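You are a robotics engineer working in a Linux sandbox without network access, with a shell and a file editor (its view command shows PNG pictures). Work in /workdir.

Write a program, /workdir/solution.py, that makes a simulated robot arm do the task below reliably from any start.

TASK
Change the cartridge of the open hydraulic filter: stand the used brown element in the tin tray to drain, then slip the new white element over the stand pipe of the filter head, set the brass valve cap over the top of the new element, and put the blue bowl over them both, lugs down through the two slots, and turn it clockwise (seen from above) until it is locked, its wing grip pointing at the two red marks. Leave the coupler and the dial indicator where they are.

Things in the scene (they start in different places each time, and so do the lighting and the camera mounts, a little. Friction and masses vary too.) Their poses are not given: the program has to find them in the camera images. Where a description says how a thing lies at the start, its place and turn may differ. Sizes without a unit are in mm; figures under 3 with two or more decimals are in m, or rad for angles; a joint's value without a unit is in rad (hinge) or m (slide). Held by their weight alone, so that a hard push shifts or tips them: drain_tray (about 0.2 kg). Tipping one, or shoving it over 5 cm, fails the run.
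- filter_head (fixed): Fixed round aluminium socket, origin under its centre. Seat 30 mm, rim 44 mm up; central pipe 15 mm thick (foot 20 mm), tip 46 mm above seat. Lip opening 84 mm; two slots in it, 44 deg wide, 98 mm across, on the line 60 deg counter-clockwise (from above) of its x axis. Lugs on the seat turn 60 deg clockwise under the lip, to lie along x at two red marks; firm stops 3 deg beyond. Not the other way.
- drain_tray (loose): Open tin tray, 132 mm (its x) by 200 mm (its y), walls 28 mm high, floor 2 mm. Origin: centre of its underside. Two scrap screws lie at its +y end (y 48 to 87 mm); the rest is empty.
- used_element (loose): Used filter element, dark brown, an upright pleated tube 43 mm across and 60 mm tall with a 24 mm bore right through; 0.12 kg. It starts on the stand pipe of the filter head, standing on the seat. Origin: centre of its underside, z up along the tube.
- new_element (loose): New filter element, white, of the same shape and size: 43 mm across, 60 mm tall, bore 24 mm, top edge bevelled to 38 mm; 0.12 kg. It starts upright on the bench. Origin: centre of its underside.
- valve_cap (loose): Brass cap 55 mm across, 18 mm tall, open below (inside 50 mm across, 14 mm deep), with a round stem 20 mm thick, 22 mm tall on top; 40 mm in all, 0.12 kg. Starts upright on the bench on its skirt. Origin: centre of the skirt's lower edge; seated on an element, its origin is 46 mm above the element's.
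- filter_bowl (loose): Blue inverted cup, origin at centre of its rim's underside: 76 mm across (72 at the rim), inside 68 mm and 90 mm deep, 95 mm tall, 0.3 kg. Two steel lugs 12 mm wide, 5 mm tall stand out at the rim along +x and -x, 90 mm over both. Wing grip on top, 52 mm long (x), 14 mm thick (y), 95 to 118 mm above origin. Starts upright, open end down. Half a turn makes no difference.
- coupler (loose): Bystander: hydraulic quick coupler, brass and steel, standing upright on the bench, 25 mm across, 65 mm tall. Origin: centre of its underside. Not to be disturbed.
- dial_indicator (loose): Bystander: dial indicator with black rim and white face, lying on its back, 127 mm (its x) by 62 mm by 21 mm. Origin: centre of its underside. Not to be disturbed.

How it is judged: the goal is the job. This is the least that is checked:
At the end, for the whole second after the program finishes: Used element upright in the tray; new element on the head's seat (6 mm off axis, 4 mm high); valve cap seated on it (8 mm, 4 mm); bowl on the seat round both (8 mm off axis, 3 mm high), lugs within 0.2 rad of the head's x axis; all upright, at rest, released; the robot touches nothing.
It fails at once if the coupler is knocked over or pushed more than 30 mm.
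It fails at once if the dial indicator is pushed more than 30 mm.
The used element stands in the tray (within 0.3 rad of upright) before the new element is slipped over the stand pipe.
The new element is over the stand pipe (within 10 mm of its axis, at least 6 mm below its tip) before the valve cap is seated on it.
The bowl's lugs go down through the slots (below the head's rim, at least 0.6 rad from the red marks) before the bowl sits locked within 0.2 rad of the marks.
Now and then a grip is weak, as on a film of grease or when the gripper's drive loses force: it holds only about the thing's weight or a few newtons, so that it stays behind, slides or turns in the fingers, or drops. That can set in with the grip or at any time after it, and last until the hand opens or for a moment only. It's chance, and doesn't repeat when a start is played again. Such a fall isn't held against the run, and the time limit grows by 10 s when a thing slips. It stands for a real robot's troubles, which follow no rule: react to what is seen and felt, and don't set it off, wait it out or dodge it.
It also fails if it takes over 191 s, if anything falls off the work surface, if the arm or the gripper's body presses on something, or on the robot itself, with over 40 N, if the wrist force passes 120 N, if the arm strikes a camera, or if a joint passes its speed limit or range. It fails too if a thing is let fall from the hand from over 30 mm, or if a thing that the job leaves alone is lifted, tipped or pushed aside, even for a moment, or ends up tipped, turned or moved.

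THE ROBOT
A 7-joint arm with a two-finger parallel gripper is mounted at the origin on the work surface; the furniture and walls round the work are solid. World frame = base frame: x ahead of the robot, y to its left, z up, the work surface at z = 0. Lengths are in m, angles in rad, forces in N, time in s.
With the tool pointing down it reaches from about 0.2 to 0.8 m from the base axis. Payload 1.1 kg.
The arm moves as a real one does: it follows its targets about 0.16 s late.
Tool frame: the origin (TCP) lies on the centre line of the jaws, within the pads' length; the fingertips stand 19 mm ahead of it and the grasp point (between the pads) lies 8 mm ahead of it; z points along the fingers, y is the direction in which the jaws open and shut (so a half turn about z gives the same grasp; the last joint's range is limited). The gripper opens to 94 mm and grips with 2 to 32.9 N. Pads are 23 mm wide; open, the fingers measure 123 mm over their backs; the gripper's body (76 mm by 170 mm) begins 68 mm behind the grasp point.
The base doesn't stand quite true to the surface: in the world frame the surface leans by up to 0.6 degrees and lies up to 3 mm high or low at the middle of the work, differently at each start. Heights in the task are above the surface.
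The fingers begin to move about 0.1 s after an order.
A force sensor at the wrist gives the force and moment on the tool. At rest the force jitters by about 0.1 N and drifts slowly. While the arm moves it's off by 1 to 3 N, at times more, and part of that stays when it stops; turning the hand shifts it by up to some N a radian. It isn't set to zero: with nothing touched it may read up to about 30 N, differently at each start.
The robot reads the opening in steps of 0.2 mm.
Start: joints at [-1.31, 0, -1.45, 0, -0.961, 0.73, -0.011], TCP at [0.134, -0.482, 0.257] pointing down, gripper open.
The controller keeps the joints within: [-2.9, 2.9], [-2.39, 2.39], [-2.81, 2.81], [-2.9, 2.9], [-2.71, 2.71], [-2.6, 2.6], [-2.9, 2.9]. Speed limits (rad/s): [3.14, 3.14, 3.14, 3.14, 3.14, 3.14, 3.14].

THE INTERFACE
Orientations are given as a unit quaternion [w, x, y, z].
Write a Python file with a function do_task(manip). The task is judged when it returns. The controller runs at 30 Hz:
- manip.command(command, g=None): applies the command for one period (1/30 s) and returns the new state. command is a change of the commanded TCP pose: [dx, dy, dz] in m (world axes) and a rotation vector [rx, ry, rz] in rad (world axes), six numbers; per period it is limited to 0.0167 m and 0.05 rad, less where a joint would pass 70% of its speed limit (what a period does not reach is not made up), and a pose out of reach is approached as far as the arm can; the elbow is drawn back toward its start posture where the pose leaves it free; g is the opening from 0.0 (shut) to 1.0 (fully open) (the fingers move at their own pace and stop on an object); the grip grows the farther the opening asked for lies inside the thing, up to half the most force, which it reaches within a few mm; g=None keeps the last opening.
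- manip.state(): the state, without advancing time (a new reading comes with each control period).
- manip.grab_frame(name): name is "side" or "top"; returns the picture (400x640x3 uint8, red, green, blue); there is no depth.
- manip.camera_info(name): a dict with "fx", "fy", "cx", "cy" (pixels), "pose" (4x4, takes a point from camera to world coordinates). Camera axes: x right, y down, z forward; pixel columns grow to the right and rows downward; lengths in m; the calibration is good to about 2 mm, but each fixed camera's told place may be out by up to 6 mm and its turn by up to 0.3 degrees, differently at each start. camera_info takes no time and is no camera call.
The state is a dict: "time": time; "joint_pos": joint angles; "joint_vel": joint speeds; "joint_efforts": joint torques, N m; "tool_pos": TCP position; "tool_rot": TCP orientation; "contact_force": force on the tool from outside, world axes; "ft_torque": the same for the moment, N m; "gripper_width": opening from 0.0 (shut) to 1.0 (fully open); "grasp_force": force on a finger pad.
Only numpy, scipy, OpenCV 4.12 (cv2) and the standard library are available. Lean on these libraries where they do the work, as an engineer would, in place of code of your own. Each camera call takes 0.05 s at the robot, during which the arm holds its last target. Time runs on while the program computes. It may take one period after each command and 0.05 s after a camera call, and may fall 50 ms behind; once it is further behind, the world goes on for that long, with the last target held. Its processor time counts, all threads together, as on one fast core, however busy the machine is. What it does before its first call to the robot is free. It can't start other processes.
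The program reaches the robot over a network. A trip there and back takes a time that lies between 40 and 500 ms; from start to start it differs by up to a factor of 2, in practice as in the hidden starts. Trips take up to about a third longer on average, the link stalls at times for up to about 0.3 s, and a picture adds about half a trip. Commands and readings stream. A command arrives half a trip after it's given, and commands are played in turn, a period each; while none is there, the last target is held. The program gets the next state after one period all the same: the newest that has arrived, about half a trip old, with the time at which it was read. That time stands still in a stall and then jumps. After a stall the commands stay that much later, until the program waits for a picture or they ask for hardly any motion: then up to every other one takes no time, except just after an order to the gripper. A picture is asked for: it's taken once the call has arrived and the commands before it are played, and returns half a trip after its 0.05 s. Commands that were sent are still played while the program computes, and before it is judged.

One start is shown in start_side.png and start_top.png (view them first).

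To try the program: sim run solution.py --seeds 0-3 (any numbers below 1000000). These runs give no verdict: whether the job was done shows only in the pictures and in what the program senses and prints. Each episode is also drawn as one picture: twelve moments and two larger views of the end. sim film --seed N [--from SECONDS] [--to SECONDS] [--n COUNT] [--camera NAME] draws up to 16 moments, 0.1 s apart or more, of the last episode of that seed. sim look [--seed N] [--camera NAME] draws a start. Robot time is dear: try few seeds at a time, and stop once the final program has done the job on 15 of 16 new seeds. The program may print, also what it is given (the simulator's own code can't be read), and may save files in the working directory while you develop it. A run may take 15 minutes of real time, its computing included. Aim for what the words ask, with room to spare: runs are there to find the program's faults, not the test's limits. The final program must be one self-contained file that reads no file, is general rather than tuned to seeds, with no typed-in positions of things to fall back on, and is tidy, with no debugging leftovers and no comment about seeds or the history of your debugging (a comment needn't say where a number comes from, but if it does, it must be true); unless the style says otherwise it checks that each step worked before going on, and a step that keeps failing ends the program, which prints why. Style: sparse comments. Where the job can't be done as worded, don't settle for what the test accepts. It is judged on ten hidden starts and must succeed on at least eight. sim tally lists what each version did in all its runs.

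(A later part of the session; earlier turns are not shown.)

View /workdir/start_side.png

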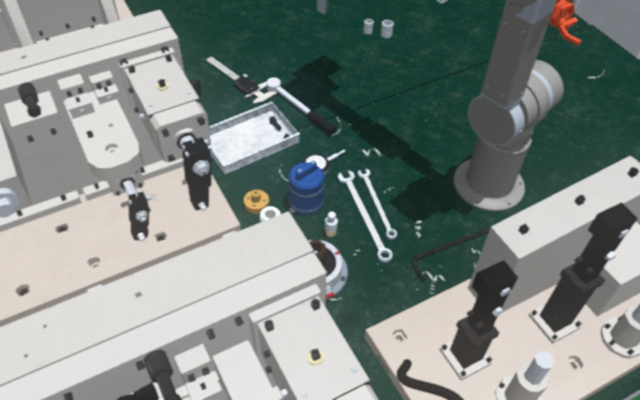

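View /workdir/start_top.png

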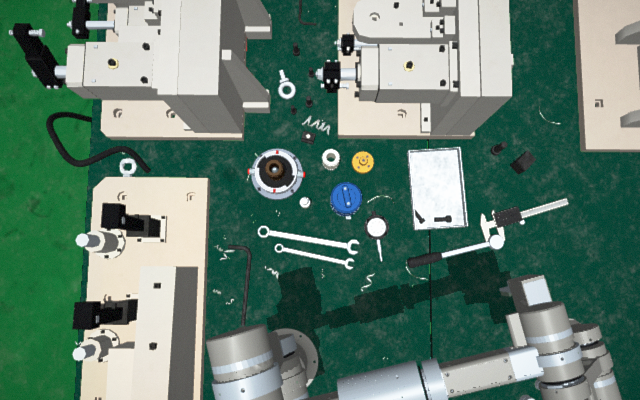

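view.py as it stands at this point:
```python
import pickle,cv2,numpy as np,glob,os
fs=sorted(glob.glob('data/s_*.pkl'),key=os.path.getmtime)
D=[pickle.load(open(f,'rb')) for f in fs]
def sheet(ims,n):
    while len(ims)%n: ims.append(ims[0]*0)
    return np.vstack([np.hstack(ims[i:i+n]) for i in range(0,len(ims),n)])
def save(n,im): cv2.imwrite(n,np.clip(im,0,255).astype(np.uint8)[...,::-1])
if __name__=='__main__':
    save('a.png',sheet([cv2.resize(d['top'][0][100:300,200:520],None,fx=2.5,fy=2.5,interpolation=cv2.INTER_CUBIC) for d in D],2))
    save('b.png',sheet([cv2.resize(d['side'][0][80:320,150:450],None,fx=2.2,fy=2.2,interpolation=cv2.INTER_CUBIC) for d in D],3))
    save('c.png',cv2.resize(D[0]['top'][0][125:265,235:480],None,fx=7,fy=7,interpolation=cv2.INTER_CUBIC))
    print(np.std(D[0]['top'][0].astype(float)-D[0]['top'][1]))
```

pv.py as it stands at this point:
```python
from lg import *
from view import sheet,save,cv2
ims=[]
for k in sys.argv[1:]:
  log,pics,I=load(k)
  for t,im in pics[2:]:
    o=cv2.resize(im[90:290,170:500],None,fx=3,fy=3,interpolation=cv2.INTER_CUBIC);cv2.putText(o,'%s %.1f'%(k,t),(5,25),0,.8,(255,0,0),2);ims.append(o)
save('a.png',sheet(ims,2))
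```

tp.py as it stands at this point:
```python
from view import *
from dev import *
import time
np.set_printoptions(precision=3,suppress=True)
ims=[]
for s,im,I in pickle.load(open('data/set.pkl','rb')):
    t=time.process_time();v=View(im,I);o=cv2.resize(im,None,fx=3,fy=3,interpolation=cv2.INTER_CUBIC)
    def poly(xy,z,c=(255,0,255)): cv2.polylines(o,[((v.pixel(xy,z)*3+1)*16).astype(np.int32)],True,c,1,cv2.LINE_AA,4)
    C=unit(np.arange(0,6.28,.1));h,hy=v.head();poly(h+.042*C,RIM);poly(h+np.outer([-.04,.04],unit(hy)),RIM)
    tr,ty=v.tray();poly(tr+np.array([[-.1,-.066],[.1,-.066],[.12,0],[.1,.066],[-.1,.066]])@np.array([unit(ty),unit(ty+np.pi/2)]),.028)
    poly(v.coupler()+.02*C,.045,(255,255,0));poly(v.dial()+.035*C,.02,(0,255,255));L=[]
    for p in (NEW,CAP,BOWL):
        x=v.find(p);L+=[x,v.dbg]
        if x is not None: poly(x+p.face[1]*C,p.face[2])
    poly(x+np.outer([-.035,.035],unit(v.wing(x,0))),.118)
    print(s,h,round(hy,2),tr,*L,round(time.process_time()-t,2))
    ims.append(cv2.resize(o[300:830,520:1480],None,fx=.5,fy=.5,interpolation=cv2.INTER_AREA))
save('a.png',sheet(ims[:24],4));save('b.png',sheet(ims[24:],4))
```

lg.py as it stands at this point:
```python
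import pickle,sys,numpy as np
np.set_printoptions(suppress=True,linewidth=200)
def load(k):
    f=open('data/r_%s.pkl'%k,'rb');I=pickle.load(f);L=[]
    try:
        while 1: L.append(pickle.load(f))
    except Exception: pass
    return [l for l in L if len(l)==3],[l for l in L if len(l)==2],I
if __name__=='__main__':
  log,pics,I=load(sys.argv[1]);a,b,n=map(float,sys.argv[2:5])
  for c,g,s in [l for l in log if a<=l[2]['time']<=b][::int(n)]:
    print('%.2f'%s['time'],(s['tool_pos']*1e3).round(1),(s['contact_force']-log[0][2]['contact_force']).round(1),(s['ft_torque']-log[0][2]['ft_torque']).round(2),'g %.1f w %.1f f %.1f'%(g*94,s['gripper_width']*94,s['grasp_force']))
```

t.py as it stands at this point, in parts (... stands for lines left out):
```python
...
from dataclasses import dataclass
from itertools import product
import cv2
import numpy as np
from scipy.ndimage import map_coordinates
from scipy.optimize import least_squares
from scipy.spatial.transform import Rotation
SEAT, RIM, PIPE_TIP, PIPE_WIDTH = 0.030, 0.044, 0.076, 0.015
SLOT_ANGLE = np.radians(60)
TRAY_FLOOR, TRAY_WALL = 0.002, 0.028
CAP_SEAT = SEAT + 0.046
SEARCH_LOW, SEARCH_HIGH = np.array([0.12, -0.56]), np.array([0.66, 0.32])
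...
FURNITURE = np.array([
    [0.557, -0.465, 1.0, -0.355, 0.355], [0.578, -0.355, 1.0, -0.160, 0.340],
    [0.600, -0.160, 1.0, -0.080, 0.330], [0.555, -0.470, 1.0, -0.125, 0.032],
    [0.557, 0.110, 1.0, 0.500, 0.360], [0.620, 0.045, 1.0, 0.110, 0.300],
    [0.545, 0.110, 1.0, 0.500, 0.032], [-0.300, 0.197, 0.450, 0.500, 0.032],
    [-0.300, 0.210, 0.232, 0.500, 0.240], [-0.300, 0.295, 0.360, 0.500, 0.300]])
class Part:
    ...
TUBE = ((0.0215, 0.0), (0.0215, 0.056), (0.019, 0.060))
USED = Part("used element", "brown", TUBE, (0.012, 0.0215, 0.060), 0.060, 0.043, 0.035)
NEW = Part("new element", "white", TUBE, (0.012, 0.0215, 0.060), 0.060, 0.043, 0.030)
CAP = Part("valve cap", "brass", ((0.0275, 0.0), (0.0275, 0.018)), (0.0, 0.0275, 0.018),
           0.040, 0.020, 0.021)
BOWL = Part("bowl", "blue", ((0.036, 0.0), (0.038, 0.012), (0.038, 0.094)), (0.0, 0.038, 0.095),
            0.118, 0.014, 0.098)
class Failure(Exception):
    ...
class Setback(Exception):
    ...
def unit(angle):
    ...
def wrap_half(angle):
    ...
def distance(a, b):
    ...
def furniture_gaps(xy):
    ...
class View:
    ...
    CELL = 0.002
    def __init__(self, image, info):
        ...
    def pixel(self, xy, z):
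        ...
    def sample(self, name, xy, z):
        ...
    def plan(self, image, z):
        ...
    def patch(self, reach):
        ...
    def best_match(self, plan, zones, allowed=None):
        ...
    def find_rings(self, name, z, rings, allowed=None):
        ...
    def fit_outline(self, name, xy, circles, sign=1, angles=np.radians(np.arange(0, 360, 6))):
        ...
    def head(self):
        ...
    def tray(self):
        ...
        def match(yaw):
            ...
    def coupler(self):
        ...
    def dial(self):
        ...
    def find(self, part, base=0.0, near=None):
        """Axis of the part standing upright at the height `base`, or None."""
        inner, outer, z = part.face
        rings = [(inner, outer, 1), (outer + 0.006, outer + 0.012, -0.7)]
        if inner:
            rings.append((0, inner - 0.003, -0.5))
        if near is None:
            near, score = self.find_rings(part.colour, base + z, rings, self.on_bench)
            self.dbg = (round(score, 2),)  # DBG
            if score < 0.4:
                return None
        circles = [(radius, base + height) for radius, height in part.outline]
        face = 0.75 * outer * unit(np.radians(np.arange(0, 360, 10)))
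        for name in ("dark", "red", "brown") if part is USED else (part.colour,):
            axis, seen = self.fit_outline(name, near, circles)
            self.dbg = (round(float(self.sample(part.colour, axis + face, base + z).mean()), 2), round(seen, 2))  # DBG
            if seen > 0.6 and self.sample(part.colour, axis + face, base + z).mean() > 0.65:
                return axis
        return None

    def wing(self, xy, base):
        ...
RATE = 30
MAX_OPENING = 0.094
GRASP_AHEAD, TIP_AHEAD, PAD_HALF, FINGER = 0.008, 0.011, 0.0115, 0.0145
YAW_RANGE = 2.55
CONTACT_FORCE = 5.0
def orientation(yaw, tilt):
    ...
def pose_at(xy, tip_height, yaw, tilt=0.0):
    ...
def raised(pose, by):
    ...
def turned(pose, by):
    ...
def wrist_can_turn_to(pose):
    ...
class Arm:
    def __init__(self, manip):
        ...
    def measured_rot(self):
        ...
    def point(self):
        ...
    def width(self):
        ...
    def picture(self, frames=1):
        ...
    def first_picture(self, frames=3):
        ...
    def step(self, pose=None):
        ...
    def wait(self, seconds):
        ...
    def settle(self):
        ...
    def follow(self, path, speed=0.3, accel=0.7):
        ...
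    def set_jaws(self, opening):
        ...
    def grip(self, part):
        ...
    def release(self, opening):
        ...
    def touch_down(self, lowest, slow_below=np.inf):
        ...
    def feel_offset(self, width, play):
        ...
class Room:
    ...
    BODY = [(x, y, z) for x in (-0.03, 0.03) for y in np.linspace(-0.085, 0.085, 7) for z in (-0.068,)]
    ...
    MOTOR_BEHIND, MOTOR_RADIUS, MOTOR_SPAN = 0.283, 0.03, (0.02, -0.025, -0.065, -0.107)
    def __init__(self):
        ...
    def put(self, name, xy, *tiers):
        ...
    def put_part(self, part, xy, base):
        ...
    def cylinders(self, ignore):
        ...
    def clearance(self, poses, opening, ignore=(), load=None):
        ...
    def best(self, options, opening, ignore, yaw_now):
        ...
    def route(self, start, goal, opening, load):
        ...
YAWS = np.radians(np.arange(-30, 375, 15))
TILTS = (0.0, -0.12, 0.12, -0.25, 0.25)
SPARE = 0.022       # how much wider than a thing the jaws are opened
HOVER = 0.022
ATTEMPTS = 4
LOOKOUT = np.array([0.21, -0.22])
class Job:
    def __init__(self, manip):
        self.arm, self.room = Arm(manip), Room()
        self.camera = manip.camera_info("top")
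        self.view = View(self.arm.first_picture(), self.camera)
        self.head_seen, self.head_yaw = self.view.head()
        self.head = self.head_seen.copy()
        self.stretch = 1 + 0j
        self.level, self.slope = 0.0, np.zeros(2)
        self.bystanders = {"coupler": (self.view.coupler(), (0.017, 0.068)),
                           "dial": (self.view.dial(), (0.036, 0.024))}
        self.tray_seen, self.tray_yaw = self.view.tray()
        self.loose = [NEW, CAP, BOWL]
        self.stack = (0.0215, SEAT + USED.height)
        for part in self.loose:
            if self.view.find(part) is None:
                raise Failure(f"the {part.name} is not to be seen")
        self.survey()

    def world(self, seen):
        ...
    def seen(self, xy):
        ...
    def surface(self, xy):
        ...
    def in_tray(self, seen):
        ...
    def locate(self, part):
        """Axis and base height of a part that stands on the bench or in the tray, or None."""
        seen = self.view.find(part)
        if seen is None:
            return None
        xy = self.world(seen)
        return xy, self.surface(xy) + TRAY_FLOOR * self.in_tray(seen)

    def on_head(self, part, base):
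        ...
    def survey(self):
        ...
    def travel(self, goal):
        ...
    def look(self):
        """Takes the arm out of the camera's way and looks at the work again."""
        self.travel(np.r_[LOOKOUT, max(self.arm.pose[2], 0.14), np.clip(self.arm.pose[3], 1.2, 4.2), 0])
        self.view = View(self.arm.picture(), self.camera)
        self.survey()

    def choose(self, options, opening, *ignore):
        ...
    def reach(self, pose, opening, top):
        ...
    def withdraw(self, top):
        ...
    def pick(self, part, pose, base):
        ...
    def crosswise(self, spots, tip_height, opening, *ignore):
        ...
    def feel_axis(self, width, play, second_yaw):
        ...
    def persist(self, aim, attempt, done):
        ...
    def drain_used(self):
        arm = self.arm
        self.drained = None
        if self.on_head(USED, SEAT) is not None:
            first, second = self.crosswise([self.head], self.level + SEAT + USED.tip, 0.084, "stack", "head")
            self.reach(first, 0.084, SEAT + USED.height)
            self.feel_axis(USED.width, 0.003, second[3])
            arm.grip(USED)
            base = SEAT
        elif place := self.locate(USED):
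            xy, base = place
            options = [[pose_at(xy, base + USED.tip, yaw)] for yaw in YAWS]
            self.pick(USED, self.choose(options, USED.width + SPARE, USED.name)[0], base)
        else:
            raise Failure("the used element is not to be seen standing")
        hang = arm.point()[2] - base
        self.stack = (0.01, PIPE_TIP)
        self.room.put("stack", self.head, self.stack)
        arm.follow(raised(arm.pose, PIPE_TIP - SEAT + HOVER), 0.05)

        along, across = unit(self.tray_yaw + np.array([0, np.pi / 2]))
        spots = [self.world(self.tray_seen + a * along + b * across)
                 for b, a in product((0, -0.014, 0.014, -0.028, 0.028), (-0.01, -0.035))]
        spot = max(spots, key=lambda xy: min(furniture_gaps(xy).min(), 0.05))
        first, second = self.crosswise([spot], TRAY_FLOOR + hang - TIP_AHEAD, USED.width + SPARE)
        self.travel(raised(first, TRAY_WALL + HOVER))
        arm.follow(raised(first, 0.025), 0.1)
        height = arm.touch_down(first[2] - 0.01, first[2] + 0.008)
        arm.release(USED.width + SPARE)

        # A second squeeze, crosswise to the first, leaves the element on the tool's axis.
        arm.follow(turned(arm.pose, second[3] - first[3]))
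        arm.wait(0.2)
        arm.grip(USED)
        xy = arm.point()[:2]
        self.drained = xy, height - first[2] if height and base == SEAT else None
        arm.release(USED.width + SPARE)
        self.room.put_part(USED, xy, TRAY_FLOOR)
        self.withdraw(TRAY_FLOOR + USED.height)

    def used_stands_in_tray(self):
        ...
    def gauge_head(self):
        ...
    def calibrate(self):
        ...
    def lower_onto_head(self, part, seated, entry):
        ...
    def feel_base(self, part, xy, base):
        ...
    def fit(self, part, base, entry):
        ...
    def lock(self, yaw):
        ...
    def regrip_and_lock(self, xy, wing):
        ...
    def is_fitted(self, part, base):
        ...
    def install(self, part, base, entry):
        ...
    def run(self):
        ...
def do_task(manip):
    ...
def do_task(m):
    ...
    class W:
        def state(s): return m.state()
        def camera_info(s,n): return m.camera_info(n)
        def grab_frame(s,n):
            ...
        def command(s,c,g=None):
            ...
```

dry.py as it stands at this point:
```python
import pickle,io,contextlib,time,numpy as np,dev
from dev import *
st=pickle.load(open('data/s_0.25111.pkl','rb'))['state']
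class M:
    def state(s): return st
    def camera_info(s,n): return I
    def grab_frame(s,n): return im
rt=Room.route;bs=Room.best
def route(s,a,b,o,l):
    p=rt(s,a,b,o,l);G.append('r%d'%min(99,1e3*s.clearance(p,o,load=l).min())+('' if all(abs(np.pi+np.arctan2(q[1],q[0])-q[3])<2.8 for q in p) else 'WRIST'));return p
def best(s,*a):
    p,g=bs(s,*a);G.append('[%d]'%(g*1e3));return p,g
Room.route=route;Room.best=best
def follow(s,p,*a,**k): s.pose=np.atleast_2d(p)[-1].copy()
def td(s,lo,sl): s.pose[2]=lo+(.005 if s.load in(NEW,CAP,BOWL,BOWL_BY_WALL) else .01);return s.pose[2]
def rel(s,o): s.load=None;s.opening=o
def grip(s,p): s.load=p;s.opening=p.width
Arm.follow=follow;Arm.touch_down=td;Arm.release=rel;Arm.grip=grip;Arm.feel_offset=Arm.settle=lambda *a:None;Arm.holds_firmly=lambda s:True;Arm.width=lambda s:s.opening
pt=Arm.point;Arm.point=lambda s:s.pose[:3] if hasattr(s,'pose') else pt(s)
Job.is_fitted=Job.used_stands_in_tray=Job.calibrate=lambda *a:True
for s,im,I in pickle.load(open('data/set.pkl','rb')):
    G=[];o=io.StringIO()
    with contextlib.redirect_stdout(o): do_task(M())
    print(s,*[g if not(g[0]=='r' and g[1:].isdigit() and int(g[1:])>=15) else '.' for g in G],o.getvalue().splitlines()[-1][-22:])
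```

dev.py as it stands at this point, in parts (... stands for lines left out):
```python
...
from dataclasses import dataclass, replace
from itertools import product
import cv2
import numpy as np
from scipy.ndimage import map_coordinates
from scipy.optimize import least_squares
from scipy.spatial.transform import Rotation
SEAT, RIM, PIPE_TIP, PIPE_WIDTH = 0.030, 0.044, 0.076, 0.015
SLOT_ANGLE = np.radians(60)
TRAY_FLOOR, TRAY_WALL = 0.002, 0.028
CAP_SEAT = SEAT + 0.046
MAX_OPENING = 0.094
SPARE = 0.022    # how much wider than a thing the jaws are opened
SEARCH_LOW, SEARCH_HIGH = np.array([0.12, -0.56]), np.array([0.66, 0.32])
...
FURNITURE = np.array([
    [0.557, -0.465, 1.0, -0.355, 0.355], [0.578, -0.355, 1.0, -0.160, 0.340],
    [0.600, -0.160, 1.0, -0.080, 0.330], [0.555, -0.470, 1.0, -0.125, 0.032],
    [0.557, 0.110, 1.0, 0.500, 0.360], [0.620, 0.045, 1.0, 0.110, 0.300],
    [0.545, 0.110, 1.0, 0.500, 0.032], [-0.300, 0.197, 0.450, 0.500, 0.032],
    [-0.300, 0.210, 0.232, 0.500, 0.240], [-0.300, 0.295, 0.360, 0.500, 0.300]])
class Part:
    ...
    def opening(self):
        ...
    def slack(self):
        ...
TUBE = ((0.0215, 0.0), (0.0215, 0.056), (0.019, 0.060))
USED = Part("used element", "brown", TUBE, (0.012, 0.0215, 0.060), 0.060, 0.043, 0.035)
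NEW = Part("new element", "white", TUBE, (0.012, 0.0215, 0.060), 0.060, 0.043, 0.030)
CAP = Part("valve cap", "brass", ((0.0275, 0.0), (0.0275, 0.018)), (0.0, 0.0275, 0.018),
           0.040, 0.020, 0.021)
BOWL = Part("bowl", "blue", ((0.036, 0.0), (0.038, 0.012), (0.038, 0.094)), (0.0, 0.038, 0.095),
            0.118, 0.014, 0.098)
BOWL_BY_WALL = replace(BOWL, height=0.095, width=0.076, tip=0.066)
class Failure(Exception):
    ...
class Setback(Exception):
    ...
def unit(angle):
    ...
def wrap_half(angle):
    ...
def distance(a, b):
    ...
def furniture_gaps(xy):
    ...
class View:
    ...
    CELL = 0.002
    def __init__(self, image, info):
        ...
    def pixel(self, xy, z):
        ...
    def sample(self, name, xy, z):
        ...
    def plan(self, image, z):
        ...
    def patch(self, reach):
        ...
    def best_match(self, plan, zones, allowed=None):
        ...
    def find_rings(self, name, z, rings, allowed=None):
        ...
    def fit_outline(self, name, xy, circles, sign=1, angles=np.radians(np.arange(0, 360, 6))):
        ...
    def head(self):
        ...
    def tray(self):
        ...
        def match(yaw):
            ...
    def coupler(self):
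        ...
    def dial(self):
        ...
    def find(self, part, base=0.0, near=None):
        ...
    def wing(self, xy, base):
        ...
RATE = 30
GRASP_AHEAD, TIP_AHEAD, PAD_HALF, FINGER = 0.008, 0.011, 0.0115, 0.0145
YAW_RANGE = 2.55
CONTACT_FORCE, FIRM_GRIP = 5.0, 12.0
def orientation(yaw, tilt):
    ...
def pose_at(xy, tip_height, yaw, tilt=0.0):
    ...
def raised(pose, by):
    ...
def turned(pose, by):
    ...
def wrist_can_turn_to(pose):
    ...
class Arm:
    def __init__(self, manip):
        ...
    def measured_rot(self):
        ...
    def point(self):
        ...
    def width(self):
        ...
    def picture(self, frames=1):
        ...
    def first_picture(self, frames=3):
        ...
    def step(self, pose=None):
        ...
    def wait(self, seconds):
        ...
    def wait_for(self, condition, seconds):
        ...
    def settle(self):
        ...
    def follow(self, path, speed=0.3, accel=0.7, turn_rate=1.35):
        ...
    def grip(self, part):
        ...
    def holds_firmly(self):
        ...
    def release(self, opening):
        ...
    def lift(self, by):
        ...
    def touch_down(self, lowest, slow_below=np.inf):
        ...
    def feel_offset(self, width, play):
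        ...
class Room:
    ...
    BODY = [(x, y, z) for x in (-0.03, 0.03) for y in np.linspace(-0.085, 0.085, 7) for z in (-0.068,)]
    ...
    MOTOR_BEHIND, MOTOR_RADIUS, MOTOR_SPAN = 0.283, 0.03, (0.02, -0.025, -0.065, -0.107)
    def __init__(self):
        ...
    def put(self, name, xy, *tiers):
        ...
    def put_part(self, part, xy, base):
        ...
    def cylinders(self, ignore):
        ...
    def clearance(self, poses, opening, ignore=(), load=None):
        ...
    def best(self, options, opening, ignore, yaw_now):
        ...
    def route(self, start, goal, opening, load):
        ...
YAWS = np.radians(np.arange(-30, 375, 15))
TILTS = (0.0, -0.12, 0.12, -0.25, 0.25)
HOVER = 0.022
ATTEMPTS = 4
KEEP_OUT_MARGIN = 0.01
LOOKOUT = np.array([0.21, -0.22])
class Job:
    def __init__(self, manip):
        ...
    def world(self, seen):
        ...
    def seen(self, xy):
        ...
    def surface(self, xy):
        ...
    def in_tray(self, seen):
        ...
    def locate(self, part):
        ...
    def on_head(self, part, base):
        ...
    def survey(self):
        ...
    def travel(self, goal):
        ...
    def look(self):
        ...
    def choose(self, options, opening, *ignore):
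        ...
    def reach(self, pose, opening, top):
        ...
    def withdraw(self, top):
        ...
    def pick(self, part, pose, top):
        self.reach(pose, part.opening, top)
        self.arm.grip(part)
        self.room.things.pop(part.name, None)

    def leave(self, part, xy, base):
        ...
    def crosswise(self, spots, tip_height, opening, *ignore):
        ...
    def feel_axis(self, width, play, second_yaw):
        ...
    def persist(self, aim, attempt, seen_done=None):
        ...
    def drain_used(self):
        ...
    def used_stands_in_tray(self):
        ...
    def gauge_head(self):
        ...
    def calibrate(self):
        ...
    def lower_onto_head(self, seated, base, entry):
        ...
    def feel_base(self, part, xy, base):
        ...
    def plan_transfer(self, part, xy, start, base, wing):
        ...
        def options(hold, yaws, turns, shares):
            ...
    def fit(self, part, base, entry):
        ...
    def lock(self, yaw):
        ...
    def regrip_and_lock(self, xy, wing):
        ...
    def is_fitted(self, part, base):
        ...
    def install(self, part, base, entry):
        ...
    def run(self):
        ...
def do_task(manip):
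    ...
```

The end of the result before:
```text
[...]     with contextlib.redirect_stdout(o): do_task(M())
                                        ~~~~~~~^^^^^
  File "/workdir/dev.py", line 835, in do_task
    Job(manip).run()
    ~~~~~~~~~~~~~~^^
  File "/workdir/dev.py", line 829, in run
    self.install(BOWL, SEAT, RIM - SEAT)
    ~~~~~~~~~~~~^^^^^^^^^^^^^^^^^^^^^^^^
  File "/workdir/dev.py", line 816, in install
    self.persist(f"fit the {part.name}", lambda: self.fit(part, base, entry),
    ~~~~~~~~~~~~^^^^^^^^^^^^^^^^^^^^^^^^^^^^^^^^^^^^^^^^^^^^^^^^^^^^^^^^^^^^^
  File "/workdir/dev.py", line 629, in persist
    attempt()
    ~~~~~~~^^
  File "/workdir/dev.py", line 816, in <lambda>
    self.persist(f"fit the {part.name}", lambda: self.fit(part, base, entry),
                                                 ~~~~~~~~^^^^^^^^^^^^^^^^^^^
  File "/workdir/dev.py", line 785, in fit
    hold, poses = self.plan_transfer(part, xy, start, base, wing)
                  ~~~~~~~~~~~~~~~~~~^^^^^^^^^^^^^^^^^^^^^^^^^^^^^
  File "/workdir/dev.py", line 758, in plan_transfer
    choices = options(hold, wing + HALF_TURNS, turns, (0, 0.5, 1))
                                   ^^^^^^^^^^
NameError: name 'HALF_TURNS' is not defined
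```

```bash
cd /workdir; sed -i 's/^TILTS = /HALF_TURNS = np.pi * np.arange(-1, 3)\nTILTS = /' dev.py; python3 dry.py
```

```text
0 [18] . [15] . . [18] . [15] . . . [22] . . . [22] [22] . . .  s: fit the bowl: done
1 [22] . [22] . . [22] . [15] . . . [17] . . . [22] [22] . . .  s: fit the bowl: done
2 [7] r7 [16] r7 . [7] r7 [15] r7 . . [22] . . . [3] [3] . r11 .  s: fit the bowl: done
3 [22] . [22] . . [22] . [15] . . . [22] . . . [4] [4] r4 r4 .  s: fit the bowl: done
4 [22] . [4] . . [22] . [15] . . . [22] . . . [22] [22] . . .  s: fit the bowl: done
5 [22] . [22] . . [22] . [11] r11 r11 . [22] . . . [-21] [21] . r5 .  s: fit the bowl: done
6 ot to be seen standing
7 [16] . [22] . . [16] . [15] . . . [22] . . . [8] [8] . r11 .  s: fit the bowl: done
8 [22] . [22] . . [22] . [15] . . . [22] . . . [3] [3] r3 r3 .  s: fit the bowl: done
9 [21] . [22] . . [21] . [15] . . . [13] r13 r13 . [14] [14] . r14 .  s: fit the bowl: done
10 [22] . [21] . . [22] . [15] . . . [22] . . . [-2] [22] . . .  s: fit the bowl: done
11 [22] . [21] . . [22] . [15] . . . [22] . . . [22] [22] . . .  s: fit the bowl: done
12 [22] . [21] . . [22] . [15] . . . [22] . . . [22] [22] . . .  s: fit the bowl: done
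13 ot to be seen standing
14 [22] . [22] . . [22] . [15] . . . [22] . . . [22] [22] . . .  s: fit the bowl: done
15 [22] . [22] . . [22] . [15] . . . [22] . . . [22] [22] . . .  s: fit the bowl: done
16 [22] . [22] . . [22] . [15] . . . [22] . . . [6] [6] r6 r6 .  s: fit the bowl: done
17 ot to be seen standing
18 [22] . [22] . . [22] . [15] . . . [12] r13 r13 . [22] [22] . . .  s: fit the bowl: done
19 [11] r11 [22] r11 . [11] r11 [15] r11 . . [22] . . . [10] [10] . r8 .  s: fit the bowl: done
20 [22] . [22] . . [22] . [15] . . . [22] . . . [22] [22] . . .  s: fit the bowl: done
21 [22] . [22] . . [22] . [15] . . . [22] . . . [22] [22] . . .  s: fit the bowl: done
22 [10] . [22] r10 . [10] . [15] r10 . . [22] . . . [3] [3] r5 r3 .  s: fit the bowl: done
23 [22] . [22] . . [22] . [11] r11 r11 . [22] . . . [22] [22] . . .  s: fit the bowl: done
24 [22] . [4] r4 . [22] . [15] . . . [22] . . . [22] [22] . . .  s: fit the bowl: done
25 [21] . [22] . . [21] . [15] . . . [21] . . . [13] [13] . r13 .  s: fit the bowl: done
26 [22] . [22] . . [22] . [15] . . . [22] . . . [22] [22] . . .  s: fit the bowl: done
27 [22] . [22] . . [22] . [15] . . . [22] . . . [22] [22] . . .  s: fit the bowl: done
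28 [22] . [22] . . [22] . [15] . . . [19] . . . [5] [5] r5 r5 .  s: fit the bowl: done
29 [22] . [6] . . [22] . [15] . . . [18] . . . [22] [22] . . .  s: fit the bowl: done
30 [22] . [8] . . [22] . [15] . . . [22] . . . [22] [22] . . .  s: fit the bowl: done
31 [22] . [20] . . [22] . [13] r10 r0 . [22] . . . [22] [22] . . .  s: fit the bowl: done
32 [17] . [22] . . [17] . [15] . . . [22] . . . [15] [15] . . .  s: fit the bowl: done
33 [22] . [13] r13 . [22] . [15] . . . [22] . . . [22] [22] . . .  s: fit the bowl: done
34 [22] . [22] . . [22] . [15] . . . [19] . . . [22] [22] . . .  s: fit the bowl: done
35 ot to be seen standing
36 ot to be seen standing
37 [22] . [22] . . [22] . [15] . . . [22] . . . [22] [22] . . .  s: fit the bowl: done
38 [22] . [22] . . [22] . [15] . . . [22] . . . [22] [22] . . .  s: fit the bowl: done
39 [22] . [22] . . [22] . [15] . . . [22] . . . [-10] [19] . . .  s: fit the bowl: done
40 ot to be seen standing
41 [22] . [22] . . [22] . [15] . . . [22] . . . [22] [22] . . .  s: fit the bowl: done
42 ot to be seen standing
43 [22] . [5] . . [22] . [15] . . . [22] . . . [22] [22] . . .  s: fit the bowl: done
44 [22] . [4] . . [22] . [15] . . . [22] . . . [22] [22] . . .  s: fit the bowl: done
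45 [12] r12 [22] . . [12] r12 [15] . . . [22] . . . [14] [14] r14 r14 .  s: fit the bowl: done
46 [22] . [14] . . [22] . [15] . . . [19] . . . [22] [22] . . .  s: fit the bowl: done
47 [22] . [22] . . [22] . [15] . . . [22] . . . [22] [22] . . .  s: fit the bowl: done
```

```bash
cd /workdir; cat > ed.py <<'E'
s=open('dev.py').read()
def rep(a,b):
    global s
    assert s.count(a)==1,(s.count(a),a); s=s.replace(a,b)
def between(a,b,new):
    global s
    i=s.index(a);j=s.index(b,i);s=s[:i]+new+s[j:]
def done(): open('dev.py','w').write(s)
E
python3 - <<'E'
from ed import *
rep('''        face = 0.75 * outer * unit(np.radians(np.arange(0, 360, 10)))
''','')
between('            self.dbg = (round(float','    def wing(','''            self.dbg = (round(seen, 2),)  # DBG
            if seen > 0.6 and self.shows_face(part, axis, base):
                return axis
        return None

    def shows_face(self, part, xy, base):
        ring = xy + 0.75 * part.face[1] * unit(np.radians(np.arange(0, 360, 10)))
        return self.sample(part.colour, ring, base + part.face[2]).mean() > 0.65

''')
rep('self.on_head(USED, SEAT) is not None','self.view.shows_face(USED, self.head_seen, SEAT)')
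done()
E
python3 dry.py | grep -v done; python3 - <<'E'
from view import *
from dev import *
o=[]
for s,im,I in pickle.load(open('data/set.pkl','rb')):
    v=View(im,I);h,_=v.head();o.append(round(float(v.sample('brown',h+.016*unit(np.arange(0,6.28,.2)),.09).mean()),2))
print(sorted(o)[:8])
E
cat > sm.sh <<'E'
grep -E "^seed [0-9]+:|peaks|KEY|stopped|Error|File|feel_base|wing |lower|stretch|^ *[0-9]+ s:|grip [0-9.]+ ([0-9]|1[0-4])\.|DROP" o.txt | grep -v "tray: done\|head: done\|element: done\|cap: done" | sed 's/peaks (.*limit)://' | tr -s ' ' | tr '\n' '|' | sed 's/|seed/\n\nseed/g'; echo; grep drawn o.txt | head -1
E
cat dev.py harness.py > t.py; sim run t.py --seeds 5,6,14,18,31,35,39,44 > o.txt; sh sm.sh
```

```text
[0.99, 0.99, 0.99, 1.0, 1.0, 1.0, 1.0, 1.0]
seed 5: ran (90.17 s, 0.78 s of it while the program computed)| {'wrist_N': 18.85, 'joint_speed': 0.51}| KEY 0.22751| stretch (1.0045+0.0073j) level -0.5 rise -3.4| 53.3 lower new element 1.0 .| 66.2 lower valve cap 0.7 .| 83.0 lower bowl 1.5 .| wing -0.042| 89 s: fit the bowl: done

seed 6: ran (92.0 s, 0.75 s of it while the program computed)| {'wrist_N': 17.14, 'joint_speed': 0.43}| KEY 0.24489| stretch (0.9924-0.0022j) level 2.3 rise -1.2| 53.0 lower new element 2.1 .| 67.6 lower valve cap 1.1 .| 73.6 grip 13.9 8.7 [ 0.434 -0.12 0.111 2.737 0. ]| 85.2 lower bowl 1.1 .| wing -0.006| 91 s: fit the bowl: done

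seed 14: ran (60.99 s, 0.67 s of it while the program computed)| {'wrist_N': 16.37, 'joint_speed': 0.43}| KEY 0.22076| stretch (0.9969-0.0027j) level -1.5 rise 2.0| 56.3 lower new element 0.7 .| stopped: the new element is not to be seen standing

seed 18: ran (94.21 s, 0.75 s of it while the program computed)| {'wrist_N': 17.56, 'joint_speed': 0.43}| KEY 0.21031| stretch (0.9985+0.0015j) level 2.4 rise -1.1| 55.8 lower new element 0.3 .| 69.5 lower valve cap -0.3 .| 86.4 lower bowl 0.6 .| wing 0.006| 93 s: fit the bowl: done

seed 31: ran (93.15 s, 0.83 s of it while the program computed)| {'wrist_N': 18.18, 'joint_speed': 0.43}| KEY 0.20817| stretch (0.9957+0.0003j) level 0.3 rise 1.9| 57.0 lower new element -0.4 .| 71.0 lower valve cap 0.3 .| 86.6 lower bowl 0.8 .| wing 0.001| 92 s: fit the bowl: done

seed 35: ran (94.62 s, 0.78 s of it while the program computed)| {'wrist_N': 15.84, 'joint_speed': 0.43}| KEY 0.24778| stretch (0.9939+0.0013j) level 1.6 rise -2.8| 56.4 lower new element 0.9 .| 70.9 lower valve cap 0.6 .| 87.6 lower bowl 1.2 .| wing 0.01| 93 s: fit the bowl: done

seed 39: ran (99.8 s, 0.89 s of it while the program computed)| {'wrist_N': 30.08, 'joint_speed': 0.54}| KEY 0.23034| stretch (0.9964+0.0012j) level 2.8 rise -3.9| 47 s: the grip on the new element went weak| 62.5 lower new element 1.1 .| 75.2 lower valve cap 0.3 .| 92.9 lower bowl 0.5 .| wing 0.004| 98 s: fit the bowl: done

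seed 44: ran (92.24 s, 0.86 s of it while the program computed)| {'wrist_N': 18.0, 'joint_speed': 0.43}| KEY 0.24581| stretch (1.0029-0.0013j) level 0.5 rise -4.4| 54.8 lower new element 0.7 .| 67.3 lower valve cap 0.4 .| 85.7 lower bowl 0.4 .| wing -0.006| 91 s: fit the bowl: done|
seed 5 drawn, picture: /workdir/pics/film_31_5.png
```

```bash
cd /workdir; sed -n '/^seed 14:/,/^seed 18/p' o.txt | tail -6; python3 pv.py 0.22076 0.24778
```

View /workdir/a.png

```text
      45.7 grip 44.4 16.4 [ 0.48  -0.246  0.041  3.403  0.   ]
      56.3 lower new element 0.7 .
      on_head new element (0.58,) None
      on_head new element (0.58,) None
    stopped: the new element is not to be seen standing
seed 18: ran (94.21 s, 0.75 s of it while the program computed)
```

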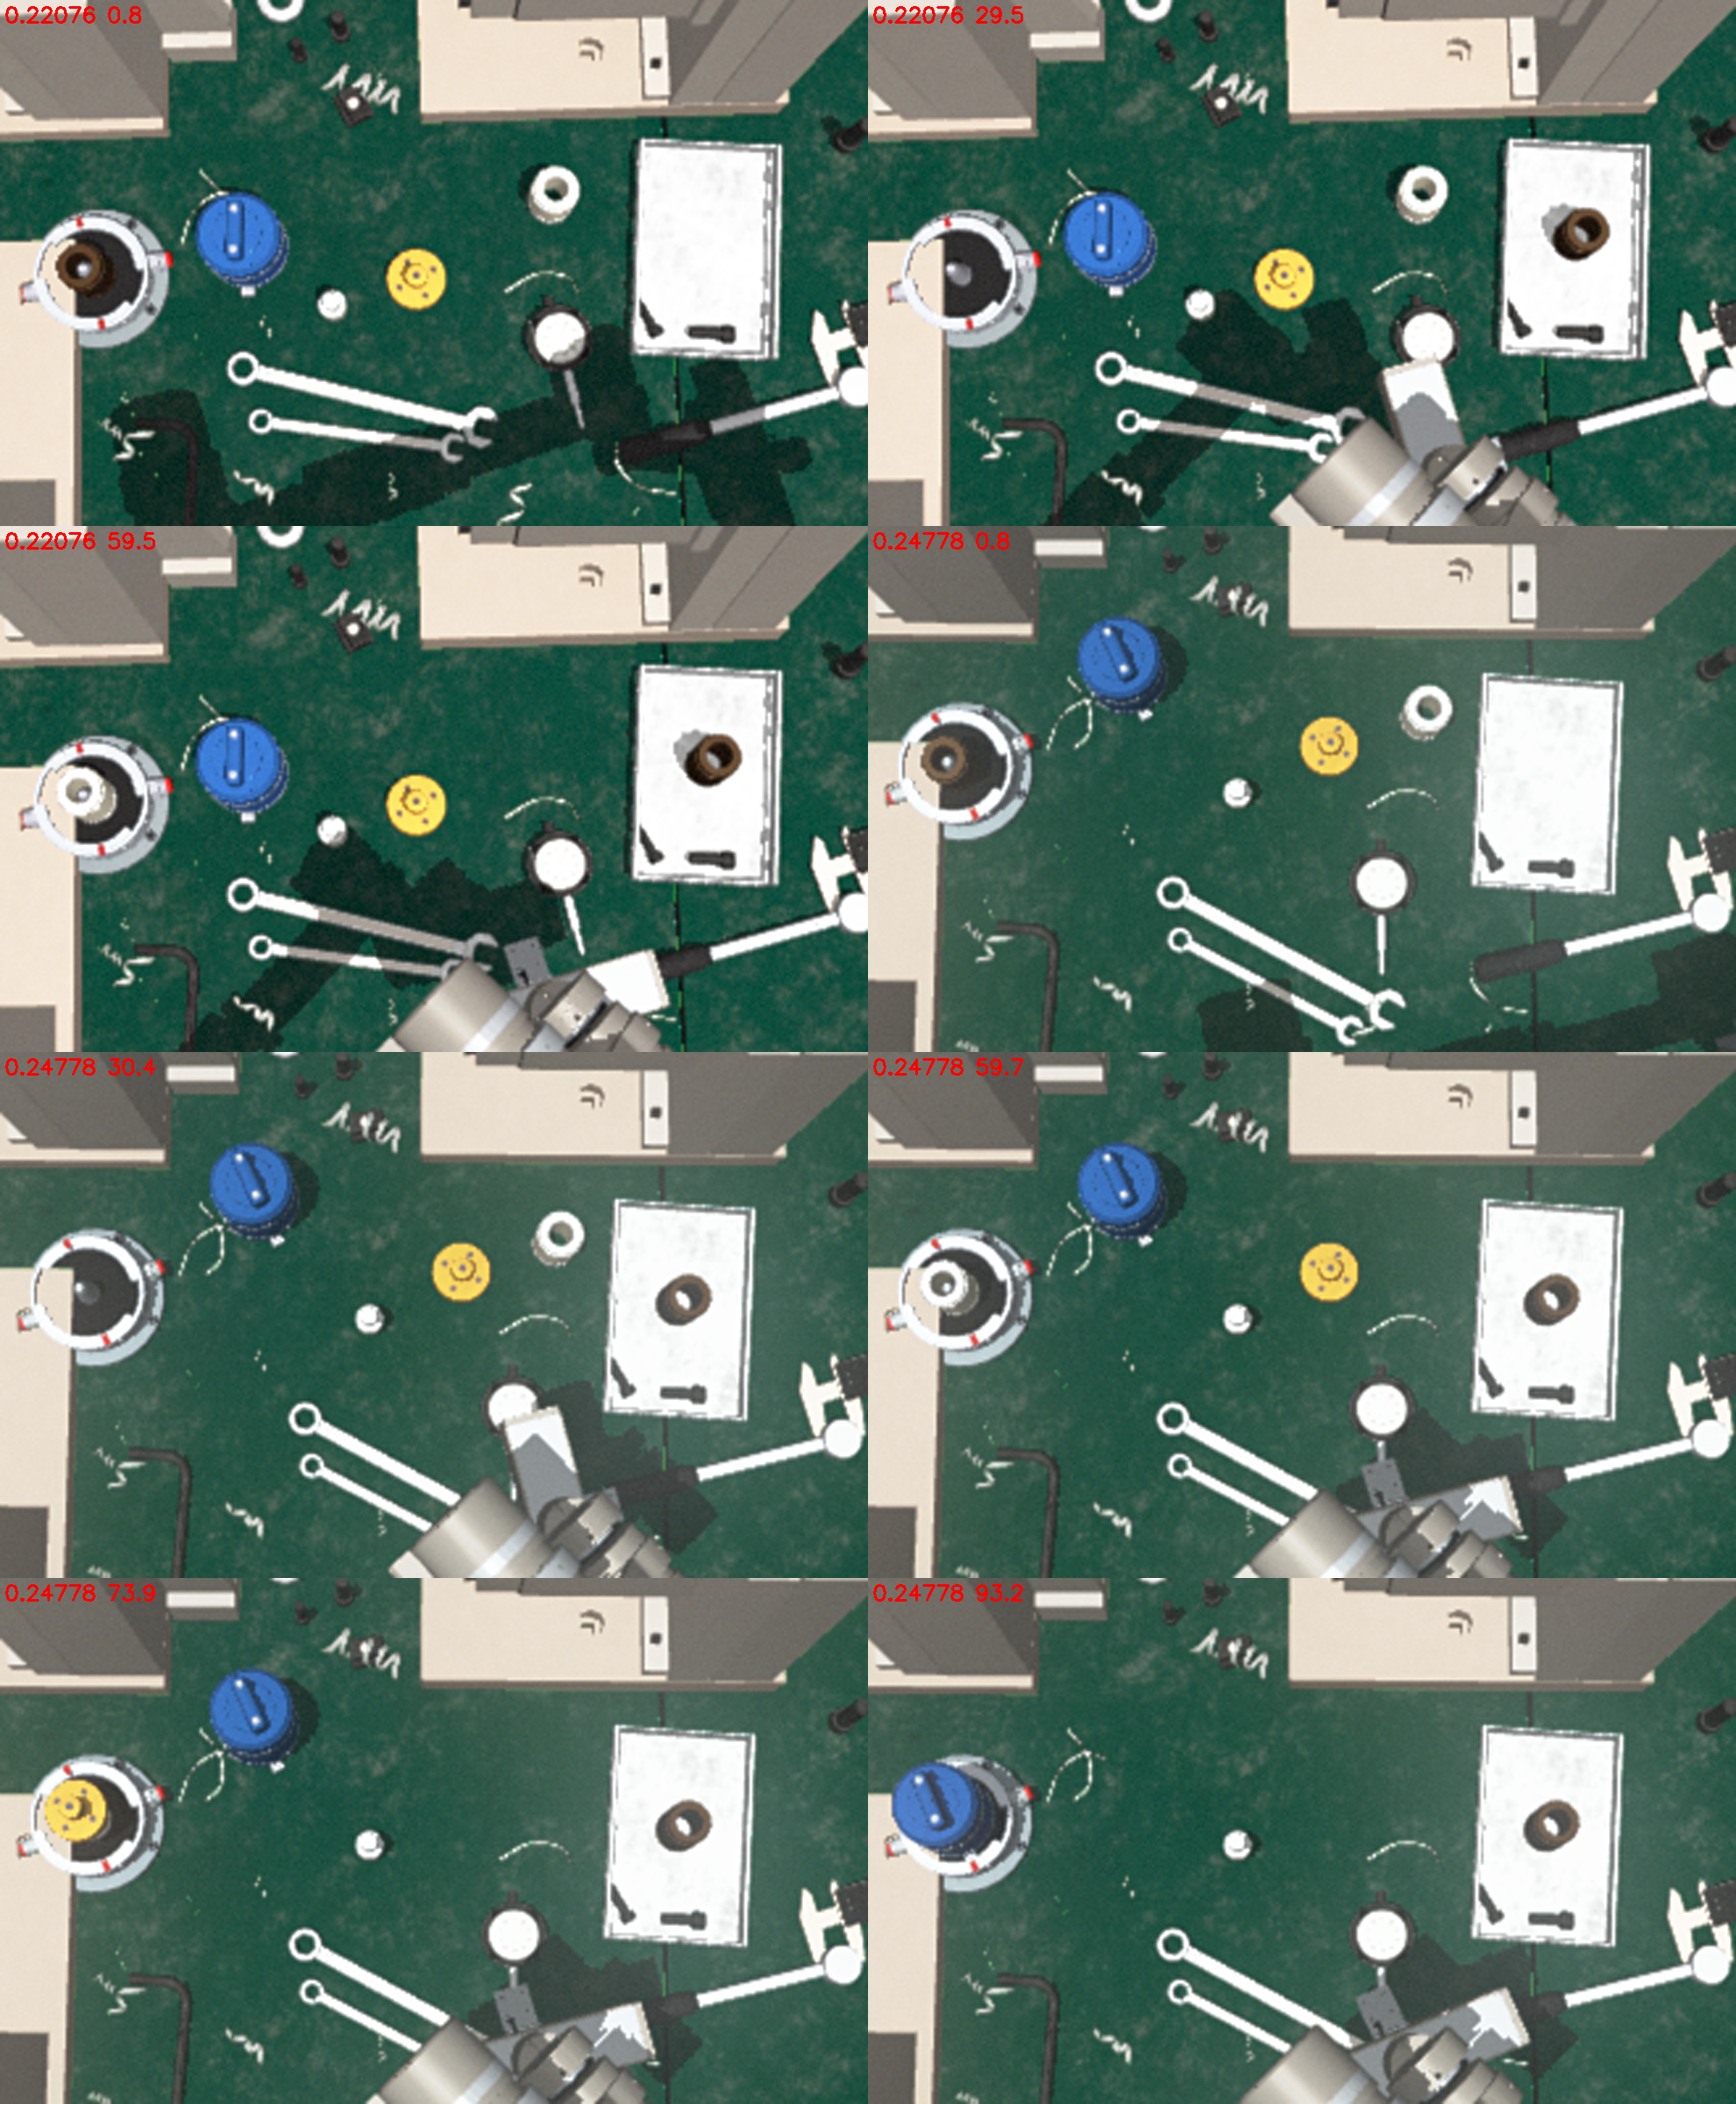

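```bash
cd /workdir; python3 - <<'E'
from ed import *
rep('''        if near is None:
            near, score''','''        enough = 0.6 if near is None else 0.4
        if near is None:
            near, score''')
rep('seen > 0.6 and self.shows','seen > enough and self.shows')
rep('return self.sample(part.colour, ring, base + part.face[2]).mean() > 0.65','return np.mean(self.sample(part.colour, ring, base + part.face[2]) > 0.35) > 0.85')
rep('''        seen = self.view.find(part)
        if seen is None:
            return None
''','''        seen = self.view.find(part)
        if seen is None:
            seen = self.last_seen.get(part.name)
        if seen is None:
            return None
        self.last_seen[part.name] = seen
''')
rep('''        self.loose = [NEW, CAP, BOWL]
''','''        self.loose = [NEW, CAP, BOWL]
        self.last_seen = {}     # of the parts not touched since
        self.drained = None     # where the hand stood the used element, and the bench's rise there
        self.seated = False     # whether the part being fitted was felt at its proper height
''')
rep('''        self.reach(pose, part.opening, top)
''','''        self.last_seen.pop(part.name, None)
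        self.reach(pose, part.opening, top)
''')
rep('''np.clip(self.arm.pose[3], 1.2, 4.2), 0])
''','''np.clip(self.arm.pose[3], 2.0, 3.6), 0])
        self.arm.wait(0.15)
''')
done()
E
python3 tp.py | grep -c None
cat > chk.py <<'E'
import glob
from lg import load
from dev import *
for f in sorted(glob.glob('data/r_*')):
    log,pics,I=load(f[7:-4]);h,_=View(pics[0][1],I).head();o=[]
    for t,im in pics[2:]:
        v=View(im,I);o.append(''.join(c if v.find(p,b,h) is not None else '-' for c,p,b in(('N',NEW,SEAT),('C',CAP,CAP_SEAT),('B',BOWL,SEAT)))+''.join(c if v.find(p) is not None else '.' for c,p in zip('uncb',(USED,NEW,CAP,BOWL))))
    print(f[7:-4],*o)
E
python3 chk.py
cat > hook.py <<'E'
_H=dict(n=0,drop=0,done=set(),d=0,p=None)
def HOOK(m,g):
    s=m.state();w=s['gripper_width']*94;H=_H
    if H['drop']>0: H['drop']-=1;return H['g']
    if s['grasp_force']>10:
        if H['p'] is None: H['p']=s['tool_pos'][:2].copy()
        k=round(w/6) if w<30 else ('u' if s['time']<45 else 'n')
        if k not in H['done'] and np.linalg.norm(s['tool_pos'][:2]-H['p'])>.05:
            H['done'].add(k);H['drop']=6;H['g']=(w+3)/94;print('DROP',k,round(s['time'],1))
    else: H['p']=None
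    return g
E
cat dev.py hook.py harness.py > t.py; sim run t.py --seeds 1,9,12 > o.txt; sh sm.sh
```

```text
0
0.20817 N--uncb ---uncb N--u.cb -C-u.cb --Bu..b
0.21031 ---uncb ---uncb N--uncb -C-u.cb --Bu..b
0.22076 ---uncb ---uncb N--u.cb
0.22751 ---uncb ---uncb N--uncb -C-u.cb --Bu..b
0.23034 ---uncb ---uncb ---uncb N--uncb -C-u.cb --Bu..b
0.23090 ---uncb ---uncb N--uncb -C-u.cb -C-u.cb --Bu..b --Bu..b
0.23412 ---uncb ---uncb N--u.cb -C-u.cb -C-u.cb --Bu..b
0.23449 ---uncb ---uncb N--u.cb -C-u.cb -C-u.cb --Bu..b
0.23851 ---uncb ---uncb N--u.cb -C-u.cb --Bu..b
0.24489 ---.ncb ---uncb N--uncb -C-u.cb --Bu..b
0.24564 ---uncb ---uncb ---uncb N--u.cb -C-u.cb --Bu..b
0.24581 ---uncb ---uncb N--u.cb -C-u.cb --Bu..b
0.24778 ---.ncb ---uncb N--u.cb -C-u.cb --Bu..b
0.24929 ---uncb ---uncb N--u.cb N--u.cb N--u.cb -C-u.cb --Bu..b
0.25111 ---uncb ---uncb N--u.cb N--u.cb -C-u.cb --Bu..b
0.26078 ---uncb ---uncb N--u.cb -C-u.cb --Bu..b
0.26186 ---uncb ---uncb N--u.cb -C-u.cb --Bu..b
seed 1: ran (20.27 s, 0.37 s of it while the program computed)| {'wrist_N': 6.11, 'joint_speed': 0.43}| KEY 0.26186| DROP u 15.7| 16 s: the used element slipped out of the fingers| stopped: the used element is not to be seen standing

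seed 9: ran (21.08 s, 0.36 s of it while the program computed)| {'wrist_N': 13.53, 'joint_speed': 0.43}| KEY 0.23412| DROP u 16.4| 17 s: the used element slipped out of the fingers| stopped: the used element is not to be seen standing

seed 12: ran (63.69 s, 0.8 s of it while the program computed)| {'wrist_N': 20.67, 'joint_speed': 0.51}| KEY 0.22276| DROP u 16.0| 17 s: the used element slipped out of the fingers| stretch (0.9978+0.0034j) level 2.5 rise None| DROP n 59.1| 60 s: the new element slipped out of the fingers| stopped: the new element is not to be seen standing|
seed 1 drawn, picture: /workdir/pics/film_34_1.png
```

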